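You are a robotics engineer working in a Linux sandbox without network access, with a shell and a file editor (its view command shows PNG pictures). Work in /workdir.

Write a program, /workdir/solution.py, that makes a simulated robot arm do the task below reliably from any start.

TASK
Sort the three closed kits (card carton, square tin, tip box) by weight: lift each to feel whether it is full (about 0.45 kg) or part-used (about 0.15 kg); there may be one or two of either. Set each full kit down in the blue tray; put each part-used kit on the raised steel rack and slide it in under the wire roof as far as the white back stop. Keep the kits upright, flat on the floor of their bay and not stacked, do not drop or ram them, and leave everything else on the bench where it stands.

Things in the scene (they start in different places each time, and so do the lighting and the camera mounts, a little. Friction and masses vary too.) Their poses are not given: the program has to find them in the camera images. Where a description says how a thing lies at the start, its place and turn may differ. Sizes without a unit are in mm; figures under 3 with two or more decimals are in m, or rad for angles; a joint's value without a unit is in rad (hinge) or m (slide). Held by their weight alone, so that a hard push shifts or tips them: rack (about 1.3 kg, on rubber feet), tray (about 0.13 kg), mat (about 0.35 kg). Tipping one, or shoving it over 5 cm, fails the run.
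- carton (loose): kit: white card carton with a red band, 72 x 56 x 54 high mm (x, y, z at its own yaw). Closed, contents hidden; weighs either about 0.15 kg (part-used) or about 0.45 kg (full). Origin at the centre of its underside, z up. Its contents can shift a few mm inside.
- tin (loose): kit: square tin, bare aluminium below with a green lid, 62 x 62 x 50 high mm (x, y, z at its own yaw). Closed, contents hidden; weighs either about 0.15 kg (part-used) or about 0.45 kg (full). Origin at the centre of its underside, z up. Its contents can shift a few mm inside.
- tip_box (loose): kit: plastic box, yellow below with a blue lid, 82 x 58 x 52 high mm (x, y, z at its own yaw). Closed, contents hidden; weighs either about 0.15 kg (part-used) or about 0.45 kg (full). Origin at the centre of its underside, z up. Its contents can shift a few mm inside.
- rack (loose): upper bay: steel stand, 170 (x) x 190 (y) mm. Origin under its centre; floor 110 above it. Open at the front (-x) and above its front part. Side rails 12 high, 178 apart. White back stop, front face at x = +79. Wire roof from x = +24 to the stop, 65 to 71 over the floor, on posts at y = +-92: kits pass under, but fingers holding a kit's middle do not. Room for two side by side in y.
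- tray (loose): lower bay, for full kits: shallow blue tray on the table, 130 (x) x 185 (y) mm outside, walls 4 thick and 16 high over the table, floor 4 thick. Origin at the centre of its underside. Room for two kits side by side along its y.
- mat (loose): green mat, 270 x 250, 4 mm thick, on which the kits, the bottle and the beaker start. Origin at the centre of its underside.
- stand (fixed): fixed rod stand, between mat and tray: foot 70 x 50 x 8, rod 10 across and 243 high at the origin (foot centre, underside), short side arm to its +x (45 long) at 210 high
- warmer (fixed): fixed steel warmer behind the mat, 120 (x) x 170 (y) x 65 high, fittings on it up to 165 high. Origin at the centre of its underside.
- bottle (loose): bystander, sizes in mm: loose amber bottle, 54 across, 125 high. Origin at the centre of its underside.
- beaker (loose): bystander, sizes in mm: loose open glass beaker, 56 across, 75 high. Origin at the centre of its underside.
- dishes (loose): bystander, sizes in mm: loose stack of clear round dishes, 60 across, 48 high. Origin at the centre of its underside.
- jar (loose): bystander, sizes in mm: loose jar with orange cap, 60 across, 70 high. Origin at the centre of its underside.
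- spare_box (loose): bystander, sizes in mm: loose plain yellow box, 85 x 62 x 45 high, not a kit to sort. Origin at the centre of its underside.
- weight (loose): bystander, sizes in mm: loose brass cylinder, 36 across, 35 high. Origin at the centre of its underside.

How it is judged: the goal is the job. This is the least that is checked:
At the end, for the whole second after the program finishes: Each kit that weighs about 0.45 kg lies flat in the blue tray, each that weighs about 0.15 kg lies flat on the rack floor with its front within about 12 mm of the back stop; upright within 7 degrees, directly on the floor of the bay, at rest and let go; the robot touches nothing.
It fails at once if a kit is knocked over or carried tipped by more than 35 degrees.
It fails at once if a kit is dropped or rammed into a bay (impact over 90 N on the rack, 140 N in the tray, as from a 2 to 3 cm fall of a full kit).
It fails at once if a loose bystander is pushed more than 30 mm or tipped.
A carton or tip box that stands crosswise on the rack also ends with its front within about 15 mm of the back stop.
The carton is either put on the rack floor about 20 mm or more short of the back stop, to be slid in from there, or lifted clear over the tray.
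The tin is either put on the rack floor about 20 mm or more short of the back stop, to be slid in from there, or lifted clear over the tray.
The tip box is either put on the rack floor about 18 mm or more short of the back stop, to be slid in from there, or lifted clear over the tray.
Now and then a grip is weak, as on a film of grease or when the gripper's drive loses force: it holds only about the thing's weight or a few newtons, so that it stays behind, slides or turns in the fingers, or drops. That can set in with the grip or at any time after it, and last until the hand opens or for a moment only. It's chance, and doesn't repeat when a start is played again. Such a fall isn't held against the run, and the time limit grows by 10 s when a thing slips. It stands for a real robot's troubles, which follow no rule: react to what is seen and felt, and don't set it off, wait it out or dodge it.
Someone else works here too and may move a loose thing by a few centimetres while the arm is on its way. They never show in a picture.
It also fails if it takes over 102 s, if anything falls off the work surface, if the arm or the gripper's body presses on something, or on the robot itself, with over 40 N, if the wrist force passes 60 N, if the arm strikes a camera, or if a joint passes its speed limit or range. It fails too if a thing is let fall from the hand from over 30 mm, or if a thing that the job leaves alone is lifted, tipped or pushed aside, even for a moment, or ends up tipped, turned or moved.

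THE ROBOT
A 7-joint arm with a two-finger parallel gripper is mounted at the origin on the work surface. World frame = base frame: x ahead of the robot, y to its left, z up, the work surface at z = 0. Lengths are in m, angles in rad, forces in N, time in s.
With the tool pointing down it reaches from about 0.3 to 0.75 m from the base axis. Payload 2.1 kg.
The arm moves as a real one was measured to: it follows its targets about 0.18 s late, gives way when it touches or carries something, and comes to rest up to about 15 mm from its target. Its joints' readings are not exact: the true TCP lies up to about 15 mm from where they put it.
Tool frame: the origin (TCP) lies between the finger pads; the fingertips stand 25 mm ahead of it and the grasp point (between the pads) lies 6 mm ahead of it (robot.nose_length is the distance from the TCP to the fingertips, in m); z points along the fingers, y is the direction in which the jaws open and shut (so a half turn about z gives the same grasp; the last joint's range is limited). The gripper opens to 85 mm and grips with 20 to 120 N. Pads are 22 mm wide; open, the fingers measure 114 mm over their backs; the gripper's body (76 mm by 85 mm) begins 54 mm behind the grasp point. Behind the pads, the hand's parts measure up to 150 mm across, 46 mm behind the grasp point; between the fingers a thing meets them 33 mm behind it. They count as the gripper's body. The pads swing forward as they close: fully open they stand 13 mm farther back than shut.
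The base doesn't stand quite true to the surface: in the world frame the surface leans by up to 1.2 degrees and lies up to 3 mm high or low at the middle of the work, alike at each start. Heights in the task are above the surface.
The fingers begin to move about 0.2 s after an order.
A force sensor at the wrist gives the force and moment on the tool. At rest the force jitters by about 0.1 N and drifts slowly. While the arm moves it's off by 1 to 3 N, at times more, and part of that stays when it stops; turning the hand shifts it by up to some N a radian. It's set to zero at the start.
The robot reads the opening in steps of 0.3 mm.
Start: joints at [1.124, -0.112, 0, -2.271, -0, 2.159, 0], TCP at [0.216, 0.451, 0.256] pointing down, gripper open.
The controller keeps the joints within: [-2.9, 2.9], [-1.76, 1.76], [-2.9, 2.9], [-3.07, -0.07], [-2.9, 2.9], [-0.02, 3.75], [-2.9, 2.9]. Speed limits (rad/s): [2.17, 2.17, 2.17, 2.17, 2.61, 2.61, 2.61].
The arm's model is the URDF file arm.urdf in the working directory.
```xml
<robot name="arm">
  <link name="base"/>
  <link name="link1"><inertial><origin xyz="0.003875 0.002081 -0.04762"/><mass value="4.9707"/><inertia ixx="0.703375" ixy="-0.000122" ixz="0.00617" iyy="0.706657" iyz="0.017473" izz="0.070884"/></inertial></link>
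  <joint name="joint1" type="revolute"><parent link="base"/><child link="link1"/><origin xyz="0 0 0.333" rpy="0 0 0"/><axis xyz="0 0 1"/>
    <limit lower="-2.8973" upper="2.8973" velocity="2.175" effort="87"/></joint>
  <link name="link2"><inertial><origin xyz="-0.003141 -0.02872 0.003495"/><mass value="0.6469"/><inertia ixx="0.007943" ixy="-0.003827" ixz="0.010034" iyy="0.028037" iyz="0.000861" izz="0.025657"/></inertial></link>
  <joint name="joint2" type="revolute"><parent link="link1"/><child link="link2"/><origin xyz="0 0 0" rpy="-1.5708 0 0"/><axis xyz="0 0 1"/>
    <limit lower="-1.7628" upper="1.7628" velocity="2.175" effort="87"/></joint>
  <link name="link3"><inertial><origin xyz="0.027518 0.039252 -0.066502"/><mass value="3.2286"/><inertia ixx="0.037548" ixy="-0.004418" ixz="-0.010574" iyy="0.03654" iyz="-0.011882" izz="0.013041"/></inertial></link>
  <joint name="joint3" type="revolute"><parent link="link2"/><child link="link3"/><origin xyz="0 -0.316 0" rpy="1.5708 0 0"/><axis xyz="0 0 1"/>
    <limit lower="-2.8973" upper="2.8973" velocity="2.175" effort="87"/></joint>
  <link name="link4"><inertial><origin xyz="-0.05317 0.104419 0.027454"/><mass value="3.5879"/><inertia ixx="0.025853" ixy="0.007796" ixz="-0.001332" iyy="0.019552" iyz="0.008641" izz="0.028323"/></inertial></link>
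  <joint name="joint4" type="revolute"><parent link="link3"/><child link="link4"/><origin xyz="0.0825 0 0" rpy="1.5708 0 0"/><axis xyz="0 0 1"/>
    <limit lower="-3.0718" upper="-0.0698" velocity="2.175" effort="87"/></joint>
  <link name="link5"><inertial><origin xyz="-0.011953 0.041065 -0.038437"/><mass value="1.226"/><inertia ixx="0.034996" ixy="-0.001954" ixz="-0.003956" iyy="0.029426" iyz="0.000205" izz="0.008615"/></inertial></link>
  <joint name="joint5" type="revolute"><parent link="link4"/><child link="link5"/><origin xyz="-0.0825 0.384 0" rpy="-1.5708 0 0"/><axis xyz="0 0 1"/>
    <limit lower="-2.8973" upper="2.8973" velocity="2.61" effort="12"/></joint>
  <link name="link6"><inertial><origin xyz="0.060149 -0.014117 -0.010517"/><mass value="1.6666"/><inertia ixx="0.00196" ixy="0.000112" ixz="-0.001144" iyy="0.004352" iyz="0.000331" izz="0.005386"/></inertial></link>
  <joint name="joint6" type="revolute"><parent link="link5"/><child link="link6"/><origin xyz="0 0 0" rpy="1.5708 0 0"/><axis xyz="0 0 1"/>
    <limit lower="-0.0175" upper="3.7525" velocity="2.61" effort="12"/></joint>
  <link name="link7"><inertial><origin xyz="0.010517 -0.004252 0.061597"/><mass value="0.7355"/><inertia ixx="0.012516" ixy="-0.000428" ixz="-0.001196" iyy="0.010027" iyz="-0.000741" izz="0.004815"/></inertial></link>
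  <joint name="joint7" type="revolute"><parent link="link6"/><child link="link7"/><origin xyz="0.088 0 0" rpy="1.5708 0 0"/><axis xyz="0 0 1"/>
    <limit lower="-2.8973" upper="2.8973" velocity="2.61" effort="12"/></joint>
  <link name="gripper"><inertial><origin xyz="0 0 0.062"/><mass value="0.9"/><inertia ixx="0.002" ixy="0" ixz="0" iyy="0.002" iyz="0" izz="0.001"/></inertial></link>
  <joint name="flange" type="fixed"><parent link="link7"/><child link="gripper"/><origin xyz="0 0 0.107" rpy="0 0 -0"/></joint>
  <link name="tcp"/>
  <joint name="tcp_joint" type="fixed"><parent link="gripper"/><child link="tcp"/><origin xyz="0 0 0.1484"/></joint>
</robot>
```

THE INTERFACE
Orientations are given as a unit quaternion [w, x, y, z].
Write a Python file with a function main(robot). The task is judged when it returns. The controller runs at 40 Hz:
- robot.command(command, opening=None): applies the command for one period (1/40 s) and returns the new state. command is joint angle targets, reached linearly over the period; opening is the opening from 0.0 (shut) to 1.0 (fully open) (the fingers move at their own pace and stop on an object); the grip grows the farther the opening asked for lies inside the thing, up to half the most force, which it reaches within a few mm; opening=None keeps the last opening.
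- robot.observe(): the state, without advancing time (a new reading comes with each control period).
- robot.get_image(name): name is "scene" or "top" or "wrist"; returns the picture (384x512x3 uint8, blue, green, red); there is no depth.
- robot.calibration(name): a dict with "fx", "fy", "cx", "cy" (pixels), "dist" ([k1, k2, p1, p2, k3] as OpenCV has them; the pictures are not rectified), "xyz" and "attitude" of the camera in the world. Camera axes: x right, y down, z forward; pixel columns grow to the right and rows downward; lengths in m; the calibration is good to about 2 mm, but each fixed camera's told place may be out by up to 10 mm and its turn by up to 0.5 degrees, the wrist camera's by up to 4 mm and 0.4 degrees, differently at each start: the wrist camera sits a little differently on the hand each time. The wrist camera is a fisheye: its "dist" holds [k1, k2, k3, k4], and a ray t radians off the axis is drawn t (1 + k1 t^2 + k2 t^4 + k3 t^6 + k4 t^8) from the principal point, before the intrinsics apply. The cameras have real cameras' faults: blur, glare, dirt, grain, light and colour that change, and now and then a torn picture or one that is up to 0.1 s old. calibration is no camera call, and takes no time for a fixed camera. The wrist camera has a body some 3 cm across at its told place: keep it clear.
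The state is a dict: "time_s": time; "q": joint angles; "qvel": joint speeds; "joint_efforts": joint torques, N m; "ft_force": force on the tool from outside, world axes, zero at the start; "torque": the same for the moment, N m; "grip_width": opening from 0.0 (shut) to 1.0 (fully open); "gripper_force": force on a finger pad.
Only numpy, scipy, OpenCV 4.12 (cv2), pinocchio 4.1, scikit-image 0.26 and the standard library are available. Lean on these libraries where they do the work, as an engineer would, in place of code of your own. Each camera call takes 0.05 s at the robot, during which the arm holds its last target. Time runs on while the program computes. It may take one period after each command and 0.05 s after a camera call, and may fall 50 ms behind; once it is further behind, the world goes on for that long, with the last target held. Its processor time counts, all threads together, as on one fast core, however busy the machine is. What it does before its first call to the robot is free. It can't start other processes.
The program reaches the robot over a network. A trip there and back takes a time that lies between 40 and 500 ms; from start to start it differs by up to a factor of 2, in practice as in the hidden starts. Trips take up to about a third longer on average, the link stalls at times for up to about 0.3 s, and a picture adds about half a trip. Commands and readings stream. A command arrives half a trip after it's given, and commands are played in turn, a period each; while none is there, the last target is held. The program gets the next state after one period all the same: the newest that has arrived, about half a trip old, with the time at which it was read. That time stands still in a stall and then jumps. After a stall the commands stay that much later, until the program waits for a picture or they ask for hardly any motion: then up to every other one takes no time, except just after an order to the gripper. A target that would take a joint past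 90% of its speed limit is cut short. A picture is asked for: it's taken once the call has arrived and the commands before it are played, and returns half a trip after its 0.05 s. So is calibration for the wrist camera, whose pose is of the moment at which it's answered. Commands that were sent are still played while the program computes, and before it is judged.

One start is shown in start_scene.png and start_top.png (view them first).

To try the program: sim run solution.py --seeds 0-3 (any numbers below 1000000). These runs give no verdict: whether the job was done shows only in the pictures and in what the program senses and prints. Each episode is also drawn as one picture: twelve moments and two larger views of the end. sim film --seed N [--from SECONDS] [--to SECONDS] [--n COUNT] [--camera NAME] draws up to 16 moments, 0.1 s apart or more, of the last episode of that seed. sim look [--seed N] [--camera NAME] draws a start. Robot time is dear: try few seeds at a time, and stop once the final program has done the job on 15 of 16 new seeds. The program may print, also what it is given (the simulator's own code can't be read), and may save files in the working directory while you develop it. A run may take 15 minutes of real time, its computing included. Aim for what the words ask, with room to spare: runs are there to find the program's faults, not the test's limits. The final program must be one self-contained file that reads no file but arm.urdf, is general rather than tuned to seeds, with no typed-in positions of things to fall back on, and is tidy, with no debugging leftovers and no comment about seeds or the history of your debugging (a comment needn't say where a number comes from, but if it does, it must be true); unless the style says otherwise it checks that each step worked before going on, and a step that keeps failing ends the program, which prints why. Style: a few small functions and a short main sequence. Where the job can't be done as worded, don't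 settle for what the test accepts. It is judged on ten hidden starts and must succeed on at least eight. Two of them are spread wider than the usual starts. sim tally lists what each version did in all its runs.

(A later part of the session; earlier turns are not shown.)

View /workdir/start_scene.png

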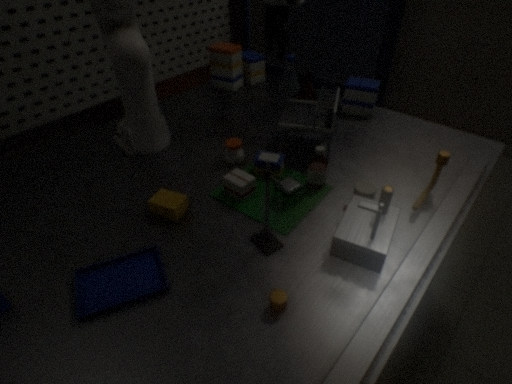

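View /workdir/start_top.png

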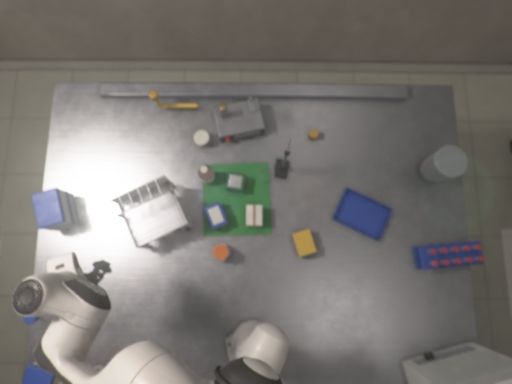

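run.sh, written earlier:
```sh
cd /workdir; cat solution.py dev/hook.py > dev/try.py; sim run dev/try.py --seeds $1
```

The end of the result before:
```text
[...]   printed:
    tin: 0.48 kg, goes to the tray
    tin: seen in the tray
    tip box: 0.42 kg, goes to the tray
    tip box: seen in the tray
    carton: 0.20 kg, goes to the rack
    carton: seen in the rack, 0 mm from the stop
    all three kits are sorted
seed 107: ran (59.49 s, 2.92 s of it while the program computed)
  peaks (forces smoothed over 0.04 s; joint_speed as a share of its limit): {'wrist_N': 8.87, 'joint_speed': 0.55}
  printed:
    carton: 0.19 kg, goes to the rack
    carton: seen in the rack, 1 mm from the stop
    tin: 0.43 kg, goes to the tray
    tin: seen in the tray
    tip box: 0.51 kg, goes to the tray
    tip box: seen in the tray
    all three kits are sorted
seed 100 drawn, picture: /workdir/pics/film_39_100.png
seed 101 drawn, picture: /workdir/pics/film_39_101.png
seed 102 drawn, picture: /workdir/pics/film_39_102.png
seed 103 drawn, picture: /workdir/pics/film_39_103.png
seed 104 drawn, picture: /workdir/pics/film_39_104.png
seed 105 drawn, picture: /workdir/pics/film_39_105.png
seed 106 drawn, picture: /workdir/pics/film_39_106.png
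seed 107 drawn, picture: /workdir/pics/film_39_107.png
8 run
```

```bash
cd /workdir && bash dev/run.sh 101,102,104,105; cat dev/show.py dev/lib.py dev/low.py
```

View /workdir/pics/film_39_102.png

```text
seed 101: ran (107.3 s, 4.25 s of it while the program computed)
  peaks (forces smoothed over 0.04 s; joint_speed as a share of its limit): {'wrist_N': 10.2, 'joint_speed': 0.54}
  printed:
      6.0 grasp tin room 44 slack 23 [0. 0.]
      11.3 held ([1.2, 1.5, -45.1], [0.1, -0.2, -90.1])
    tin: 0.16 kg, goes to the rack
      14.7 held ([1.3, -0.1, -45.2], [0.0, -0.4, -90.2])
      16.8 touch -1.0 F 3.2
      24.3 tin footprint [[16, -76, 111], [78, -13, 161]]
    tin: seen in the rack, 1 mm from the stop
      26.8 grasp tip box room 87 slack 23 [0. 0.]
      32.8 held ([2.0, -0.7, -43.0], [-0.5, -2.0, -0.1])
    tip box: 0.46 kg, goes to the tray
      36.6 held ([1.7, 0.4, -46.5], [-0.4, -1.4, 0.2])
      38.1 held ([2.0, 0.3, -45.7], [-0.1, -2.1, 0.1])
      39.8 touch 6.0 F 0.9
      41.9 tip box footprint [[-44, -77, 4], [39, -19, 56]]
    tip box: seen in the tray
      43.9 grasp carton room 42 slack 12 [0. 0.]
      50.8 held None
      52.5 touch 1.4 F 2.1
    carton: it did not come up firmly held (1.6 N felt)
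      56.0 grasp carton room 42 slack 12 [0. 0.]
      63.1 held None
      64.8 touch 1.5 F 2.1
    carton: it did not come up firmly held (1.7 N felt)
      68.4 grasp carton room 42 slack 12 [0. 0.]
      75.5 held None
      77.2 touch 1.4 F 2.2
    carton: it did not come up firmly held (2.0 N felt)
      80.7 grasp carton room 42 slack 12 [0. 0.]
      87.9 held None
      89.6 touch 1.4 F 2.1
    carton: it did not come up firmly held (1.6 N felt)
      93.0 grasp carton room 42 slack 12 [0. 0.]
      100.2 held None
      101.9 touch 1.6 F 2.3
    carton: it did not come up firmly held (1.5 N felt)
    stopped: the carton is not in its place after 5 tries
    REC 24322_23802 t 105.3667
seed 102: ran (86.11 s, 4.9 s of it while the program computed)
  peaks (forces smoothed over 0.04 s; joint_speed as a share of its limit): {'wrist_N': 8.51, 'joint_speed': 0.56}; upsets: ['rack was moved 26 mm at 32.3 s']
  printed:
      6.4 grasp tip box room 47 slack 23 [0. 0.]
      12.5 held ([1.4, 0.3, -42.8], [-0.1, -1.2, 0.0])
    tip box: 0.47 kg, goes to the tray
      16.4 held ([1.1, 0.3, -43.6], [-0.1, -0.5, -0.2])
      18.0 held ([1.2, 0.3, -43.8], [-0.1, -0.7, -0.1])
      19.8 touch 3.3 F 0.4
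      21.9 tip box footprint [[-43, -77, 3], [39, -19, 55]]
    tip box: seen in the tray
      24.3 grasp tin room 52 slack 23 [0. 0.]
      29.7 held ([0.4, -0.1, -43.5], [-0.1, -0.1, -0.8])
    tin: 0.12 kg, goes to the rack
      33.5 held ([0.3, 0.4, -44.5], [-0.0, -0.1, 0.0])
      34.7 held ([0.3, 0.4, -44.5], [-0.0, -0.1, 0.0])
      36.6 touch -0.7 F 1.9
      44.4 tin footprint [[15, -76, 110], [77, -14, 160]]
    tin: seen in the rack, 2 mm from the stop
      46.6 grasp carton room 33 slack 12 [0. 0.]
      52.0 held None
      53.8 touch 1.5 F 1.4
    carton: it did not come up firmly held (1.6 N felt)
      56.4 grasp carton room 34 slack 12 [0. 0.]
      62.0 held ([1.8, 8.2, -41.6], [0.3, -0.2, -89.7])
    carton: 0.14 kg, goes to the rack
      65.3 held None
      67.5 touch 0.4 F 1.3
      75.3 carton footprint [[21, -3, 110], [77, 69, 164]]
      75.3 grasp carton room 3 slack 23 [0. 0.]
    carton: it is not under the hand
      83.5 carton footprint [[52, -81, 55], [124, -24, 109]]
      83.5 grasp carton room -12 slack 23 [0. 0.]
    stopped: no room for the hand round the carton
    REC 24237_23805 t 83.55
seed 104: ran (100.18 s, 6.03 s of it while the program computed)
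  peaks (forces smoothed over 0.04 s; joint_speed as a share of its limit): {'wrist_N': 10.35, 'joint_speed': 0.54}
  printed:
      5.5 grasp tip box room 47 slack 23 [0. 0.]
      11.2 held ([1.6, -0.8, -42.8], [-0.5, -1.5, -0.4])
    tip box: 0.49 kg, goes to the tray
      15.3 held ([1.3, 0.4, -43.8], [-0.4, -0.6, -0.2])
      16.8 held ([1.9, 0.3, -43.6], [-0.4, -1.4, -0.3])
      18.7 touch 2.0 F 1.6
      20.7 tip box footprint [[-43, -76, 3], [39, -18, 55]]
    tip box: seen in the tray
      22.9 grasp tin room 70 slack 23 [0. 0.]
      27.7 held ([0.6, 0.7, -43.8], [-0.1, 0.0, 89.8])
    tin: 0.49 kg, goes to the tray
      30.5 held ([1.2, 0.1, -44.6], [0.0, 0.2, 89.5])
      31.9 held ([0.3, -0.2, -43.4], [-0.0, 0.1, 89.5])
      33.7 touch -0.8 F -0.3
      35.8 tin footprint [[-24, 14, 4], [38, 76, 54]]
    tin: seen in the tray
      37.9 grasp carton room 44 slack 12 [0. 0.]
      44.3 held None
      46.0 touch 1.3 F 2.2
    carton: it did not come up firmly held (2.1 N felt)
      49.0 grasp carton room 44 slack 12 [0. 0.]
      55.5 held None
      57.3 touch 1.2 F 2.2
    carton: it did not come up firmly held (1.9 N felt)
      60.1 grasp carton room 44 slack 12 [0. 0.]
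      66.7 held None
      68.5 touch 1.2 F 5.3
    carton: it did not come up firmly held (1.3 N felt)
      72.6 grasp carton room 44 slack 12 [0. 0.]
      79.4 held None
      81.0 touch 1.1 F 2.6
    carton: it did not come up firmly held (1.6 N felt)
      85.3 grasp carton room 44 slack 12 [0. 0.]
      92.2 held None
      93.8 touch 1.2 F 2.6
    carton: it did not come up firmly held (1.8 N felt)
    stopped: the carton is not in its place after 5 tries
    REC 24299_23808 t 97.9667
seed 105: ran (62.98 s, 3.02 s of it while the program computed)
  peaks (forces smoothed over 0.04 s; joint_speed as a share of its limit): {'wrist_N': 9.02, 'joint_speed': 0.62}; upsets: ['rack was moved 29 mm at 14.4 s']
  printed:
      5.7 grasp tip box room 59 slack 23 [0. 0.]
      12.0 held ([2.4, 4.2, -46.0], [-0.6, -0.5, 0.2])
    tip box: 0.17 kg, goes to the rack
      14.9 held ([2.0, 1.6, -46.7], [0.5, 0.1, 0.8])
      16.2 held ([2.0, 1.5, -46.6], [0.3, 0.1, 0.8])
      17.9 touch 0.4 F 1.5
      25.1 tip box footprint [[-3, -73, 110], [79, -15, 162]]
    tip box: seen in the rack, 0 mm from the stop
      27.3 grasp tin room 32 slack 23 [0. 0.]
      33.2 held ([0.4, 0.6, -43.9], [-0.1, -0.1, -0.1])
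    tin: 0.43 kg, goes to the tray
      38.0 held ([0.9, 0.4, -45.3], [0.1, 0.0, 0.1])
      39.5 held ([-0.3, 0.2, -43.4], [0.3, -0.0, -0.1])
      41.2 touch 6.8 F 0.8
      43.4 tin footprint [[-32, -78, 4], [30, -16, 54]]
    tin: seen in the tray
      46.1 grasp carton room 14 slack 9 [0. 0.]
      51.0 held ([-0.3, 0.5, -43.4], [0.0, 1.0, 0.5])
    carton: 0.53 kg, goes to the tray
      54.9 held ([0.9, 0.2, -43.7], [0.2, -0.4, 0.1])
      56.6 held ([0.0, -0.1, -42.5], [0.3, 0.0, -0.2])
      59.0 touch -2.7 F -0.3
      61.1 carton footprint [[-29, 19, 3], [43, 75, 57]]
    carton: seen in the tray
    all three kits are sorted
    REC 24172_23807 t 61.1
seed 101 drawn, picture: /workdir/pics/film_43_101.png
seed 102 drawn, picture: /workdir/pics/film_43_102.png
seed 104 drawn, picture: /workdir/pics/film_43_104.png
seed 105 drawn, picture: /workdir/pics/film_43_105.png
4 run
from lib import *
r=load(sys.argv[1]); out=[]
t0,t1=(float(sys.argv[2]),float(sys.argv[3])) if len(sys.argv)>2 else (0,999)
print([(round(t,1),n) for t,n,_ in r['calls']])
for i,d in enumerate(r['views']):
    if not t0<=d['t']<=t1: continue
    v=mkview(d); im=d['image'].copy(); txt=[f"{i} t={d['t']:.1f}"]; sc=0
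    for k,j,n,p,q,g in r['fits']:
        if j!=i: continue
        if k=='s': sc=q
        if k=='r' or n in('bottle','beaker') or i==0:
            draw(im,v,TH[n],pin.SE3(p),(0,0,255) if q>.5 or k=='s' else (255,0,255)); txt.append(f'{n} {sc:.2f} {q:.2f}'); print(i,f"{d['t']:.1f}",txt[-1],hand_pose(pin.SE3(p)),'camz %.3f'%d['pose'][2,3])
    im[v.usable==0,0]//=2
    for k,x in enumerate(txt): cv2.putText(im,x,(5,14+13*k),0,.42,(0,255,255),1,cv2.LINE_AA)
    out.append(im)
sheet(out,4,'dev/a.png')
import pickle,glob,time,sys,os
sys.path.insert(0,'.')
import solution as S
from solution import *
np.set_printoptions(linewidth=200,suppress=True,precision=3)
TH={t.name:t for t in [RACK,TRAY,MAT,STAND,BOTTLE,BEAKER]+KITS}
def draw(im,v,t,p,col=(0,0,255),k=1):
    for a,b,ch,s in t.edges:
        cv2.polylines(im,[np.round(((v.project(apply(p,np.linspace(a,b,6)))+.5)*k-.5)*16).astype(np.int32)],False,col,1,cv2.LINE_AA,4)
def sheet(ims,n,f):
    ims=ims+[ims[0]*0]*(-len(ims)%n); cv2.imwrite(f,np.vstack([np.hstack(ims[i:i+n]) for i in range(0,len(ims),n)]))
def load(i): return pickle.load(open(glob.glob(f'dev/rec/*{i}*.pkl')[0],'rb'))
def mkview(d):
    v=View(d['image'],d['lens'],pin.SE3(d['pose'])); v.usable=d['usable'].astype(np.float32); return v
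from lib import *
out=[]
for f in sorted(glob.glob('dev/rec/*.pkl')):
    if f[8:13]<sys.argv[1]: continue
    r=pickle.load(open(f,'rb'))
    for k,j,n,p,q,g in r['fits']:
        if k=='r' and q<float(sys.argv[2]) and n!='stand':
            d=r['views'][j]; v=mkview(d); im=d['image'].copy(); draw(im,v,TH[n],pin.SE3(p)); im[v.usable==0,0]//=2; cv2.putText(im,f"{f[8:13]} {j} t={d['t']:.0f} {n} {q:.2f}",(5,14),0,.5,(0,255,255)); out.append(im)
print(len(out)); sheet(out[:16],4,'dev/a.png')
```

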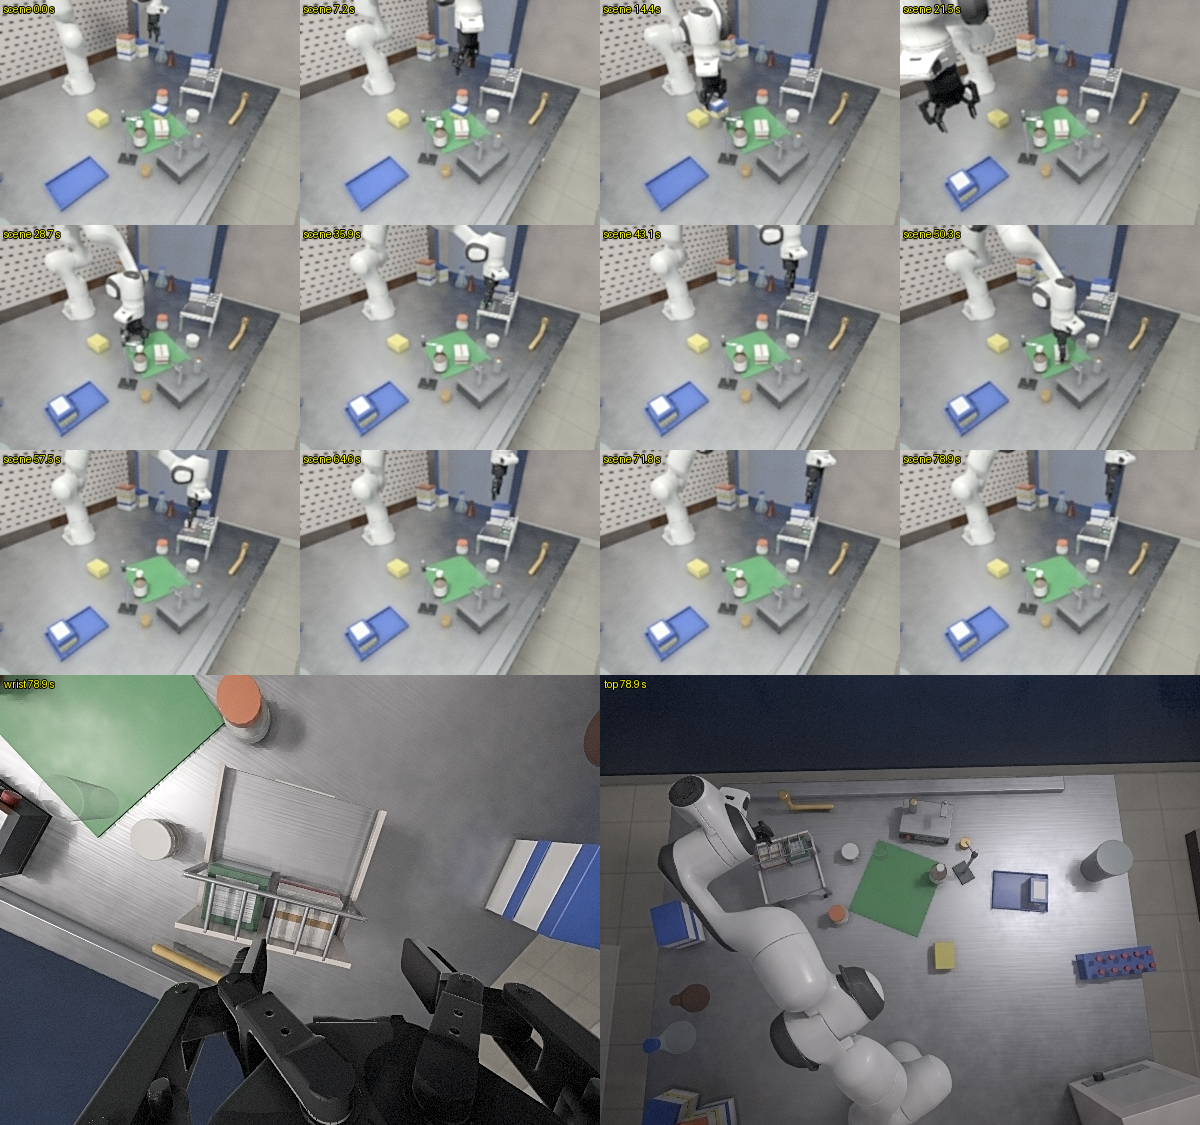

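```bash
cd /workdir && python dev/show.py 24237 46 76 && cp dev/a.png dev/b.png && python dev/show.py 24322 43 52
```

View /workdir/dev/b.png

View /workdir/dev/a.png

```text
[(0.0, 'survey'), (4.1, 'survey_mat'), (4.1, 'survey'), (6.4, 'close_in'), (13.1, 'put_in_bay'), (18.0, 'lower'), (19.8, 'let_go'), (20.2, 'look_again'), (20.2, 'survey'), (21.9, 'survey_mat'), (21.9, 'survey'), (24.3, 'close_in'), (30.2, 'put_in_bay'), (34.7, 'lower'), (36.6, 'let_go'), (37.0, 'slide_in'), (42.7, 'look_again'), (42.7, 'survey'), (44.4, 'survey_mat'), (44.4, 'survey'), (46.6, 'close_in'), (52.5, 'lower'), (53.8, 'let_go'), (54.3, 'look_again'), (54.3, 'survey_mat'), (54.3, 'survey'), (56.4, 'close_in'), (62.5, 'put_in_bay'), (65.3, 'lower'), (67.5, 'let_go'), (68.0, 'slide_in'), (73.7, 'look_again'), (73.7, 'survey'), (75.3, 'close_in'), (78.6, 'look_again'), (78.6, 'survey'), (83.5, 'close_in')]
16 46.6 mat 0.61 0.86 [ 0.58  -0.011 -0.002 -0.392  0.002] camz 0.427
16 46.6 carton 0.49 0.79 [ 0.64  -0.036  0.002 -0.838  0.003] camz 0.427
16 46.6 bottle 0.23 0.23 [ 0.613 -0.146  0.002 -0.392  0.   ] camz 0.427
16 46.6 beaker 0.15 0.15 [ 0.697  0.046  0.002 -0.392  0.   ] camz 0.427
16 46.6 stand 0.33 0.67 [ 0.626 -0.24  -0.002  0.487  0.   ] camz 0.427
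17 49.0 carton 0.35 0.94 [ 0.639 -0.033  0.002 -0.83   0.003] camz 0.212
18 52.0 carton 0.11 0.05 [ 0.635 -0.027  0.028 -0.832  0.012] camz 0.187
19 56.4 mat 0.61 0.86 [ 0.58  -0.011 -0.002 -0.393  0.003] camz 0.427
19 56.4 carton 0.49 0.80 [ 0.642 -0.036  0.002 -0.832  0.003] camz 0.427
19 56.4 bottle 0.22 0.22 [ 0.612 -0.146  0.002 -0.393  0.   ] camz 0.427
19 56.4 beaker 0.16 0.16 [ 0.696  0.046  0.002 -0.393  0.   ] camz 0.427
19 56.4 stand 0.35 0.70 [ 0.626 -0.239 -0.001  0.48   0.   ] camz 0.427
19 56.4 carton 0.50 0.80 [ 0.642 -0.036  0.002 -0.833  0.002] camz 0.427
20 58.9 carton 0.35 0.94 [ 0.64  -0.033  0.002 -0.828 -0.   ] camz 0.212
21 62.0 carton 0.11 0.43 [ 0.637 -0.027  0.028 -0.822  0.008] camz 0.187
22 65.3 carton 0.08 0.00 [ 0.562  0.364  0.155 -1.292 -0.   ] camz 0.314
22 65.3 rack 0.36 0.80 [0.618 0.329 0.002 0.281 0.003] camz 0.314
24 75.3 rack 0.40 0.73 [0.619 0.326 0.    0.279 0.001] camz 0.427
24 75.3 carton 0.28 0.64 [ 0.658  0.372  0.11  -1.294 -0.003] camz 0.427
[(0.0, 'survey'), (3.5, 'survey_mat'), (3.5, 'survey'), (6.0, 'close_in'), (11.8, 'put_in_bay'), (14.7, 'lower'), (16.8, 'let_go'), (17.3, 'slide_in'), (22.6, 'look_again'), (22.6, 'survey'), (24.3, 'survey_mat'), (24.3, 'survey'), (26.8, 'close_in'), (33.3, 'put_in_bay'), (38.1, 'lower'), (39.8, 'let_go'), (40.2, 'look_again'), (40.2, 'survey'), (41.9, 'survey_mat'), (41.9, 'survey'), (43.9, 'close_in'), (51.3, 'lower'), (52.5, 'let_go'), (53.0, 'look_again'), (53.0, 'survey_mat'), (53.0, 'survey'), (56.0, 'close_in'), (63.6, 'lower'), (64.8, 'let_go'), (65.3, 'look_again'), (65.3, 'survey_mat'), (65.3, 'survey'), (68.4, 'close_in'), (76.0, 'lower'), (77.2, 'let_go'), (77.7, 'look_again'), (77.7, 'survey_mat'), (77.7, 'survey'), (80.7, 'close_in'), (88.4, 'lower'), (89.6, 'let_go'), (90.1, 'look_again'), (90.1, 'survey_mat'), (90.1, 'survey'), (93.0, 'close_in'), (100.7, 'lower'), (101.9, 'let_go'), (102.3, 'look_again'), (102.3, 'survey_mat'), (102.3, 'survey')]
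15 43.9 mat 0.57 0.89 [ 0.533 -0.124  0.001 -0.013  0.002] camz 0.427
15 43.9 carton 0.45 0.82 [ 0.609 -0.117  0.005 -0.261 -0.   ] camz 0.427
15 43.9 bottle 0.35 0.35 [ 0.615 -0.229  0.005 -0.013  0.   ] camz 0.427
15 43.9 beaker 0.22 0.22 [ 0.62  -0.02   0.005 -0.013  0.   ] camz 0.427
15 43.9 stand 0.44 0.50 [ 0.584 -0.308  0.003 -0.124  0.002] camz 0.427
16 47.1 carton 0.29 0.71 [ 0.606 -0.113  0.009 -0.254 -0.   ] camz 0.214
17 47.9 carton 0.30 0.72 [ 0.606 -0.112  0.009 -0.251  0.001] camz 0.218
18 50.8 carton 0.04 0.00 [ 0.609 -0.113  0.035 -0.244  0.002] camz 0.193
```

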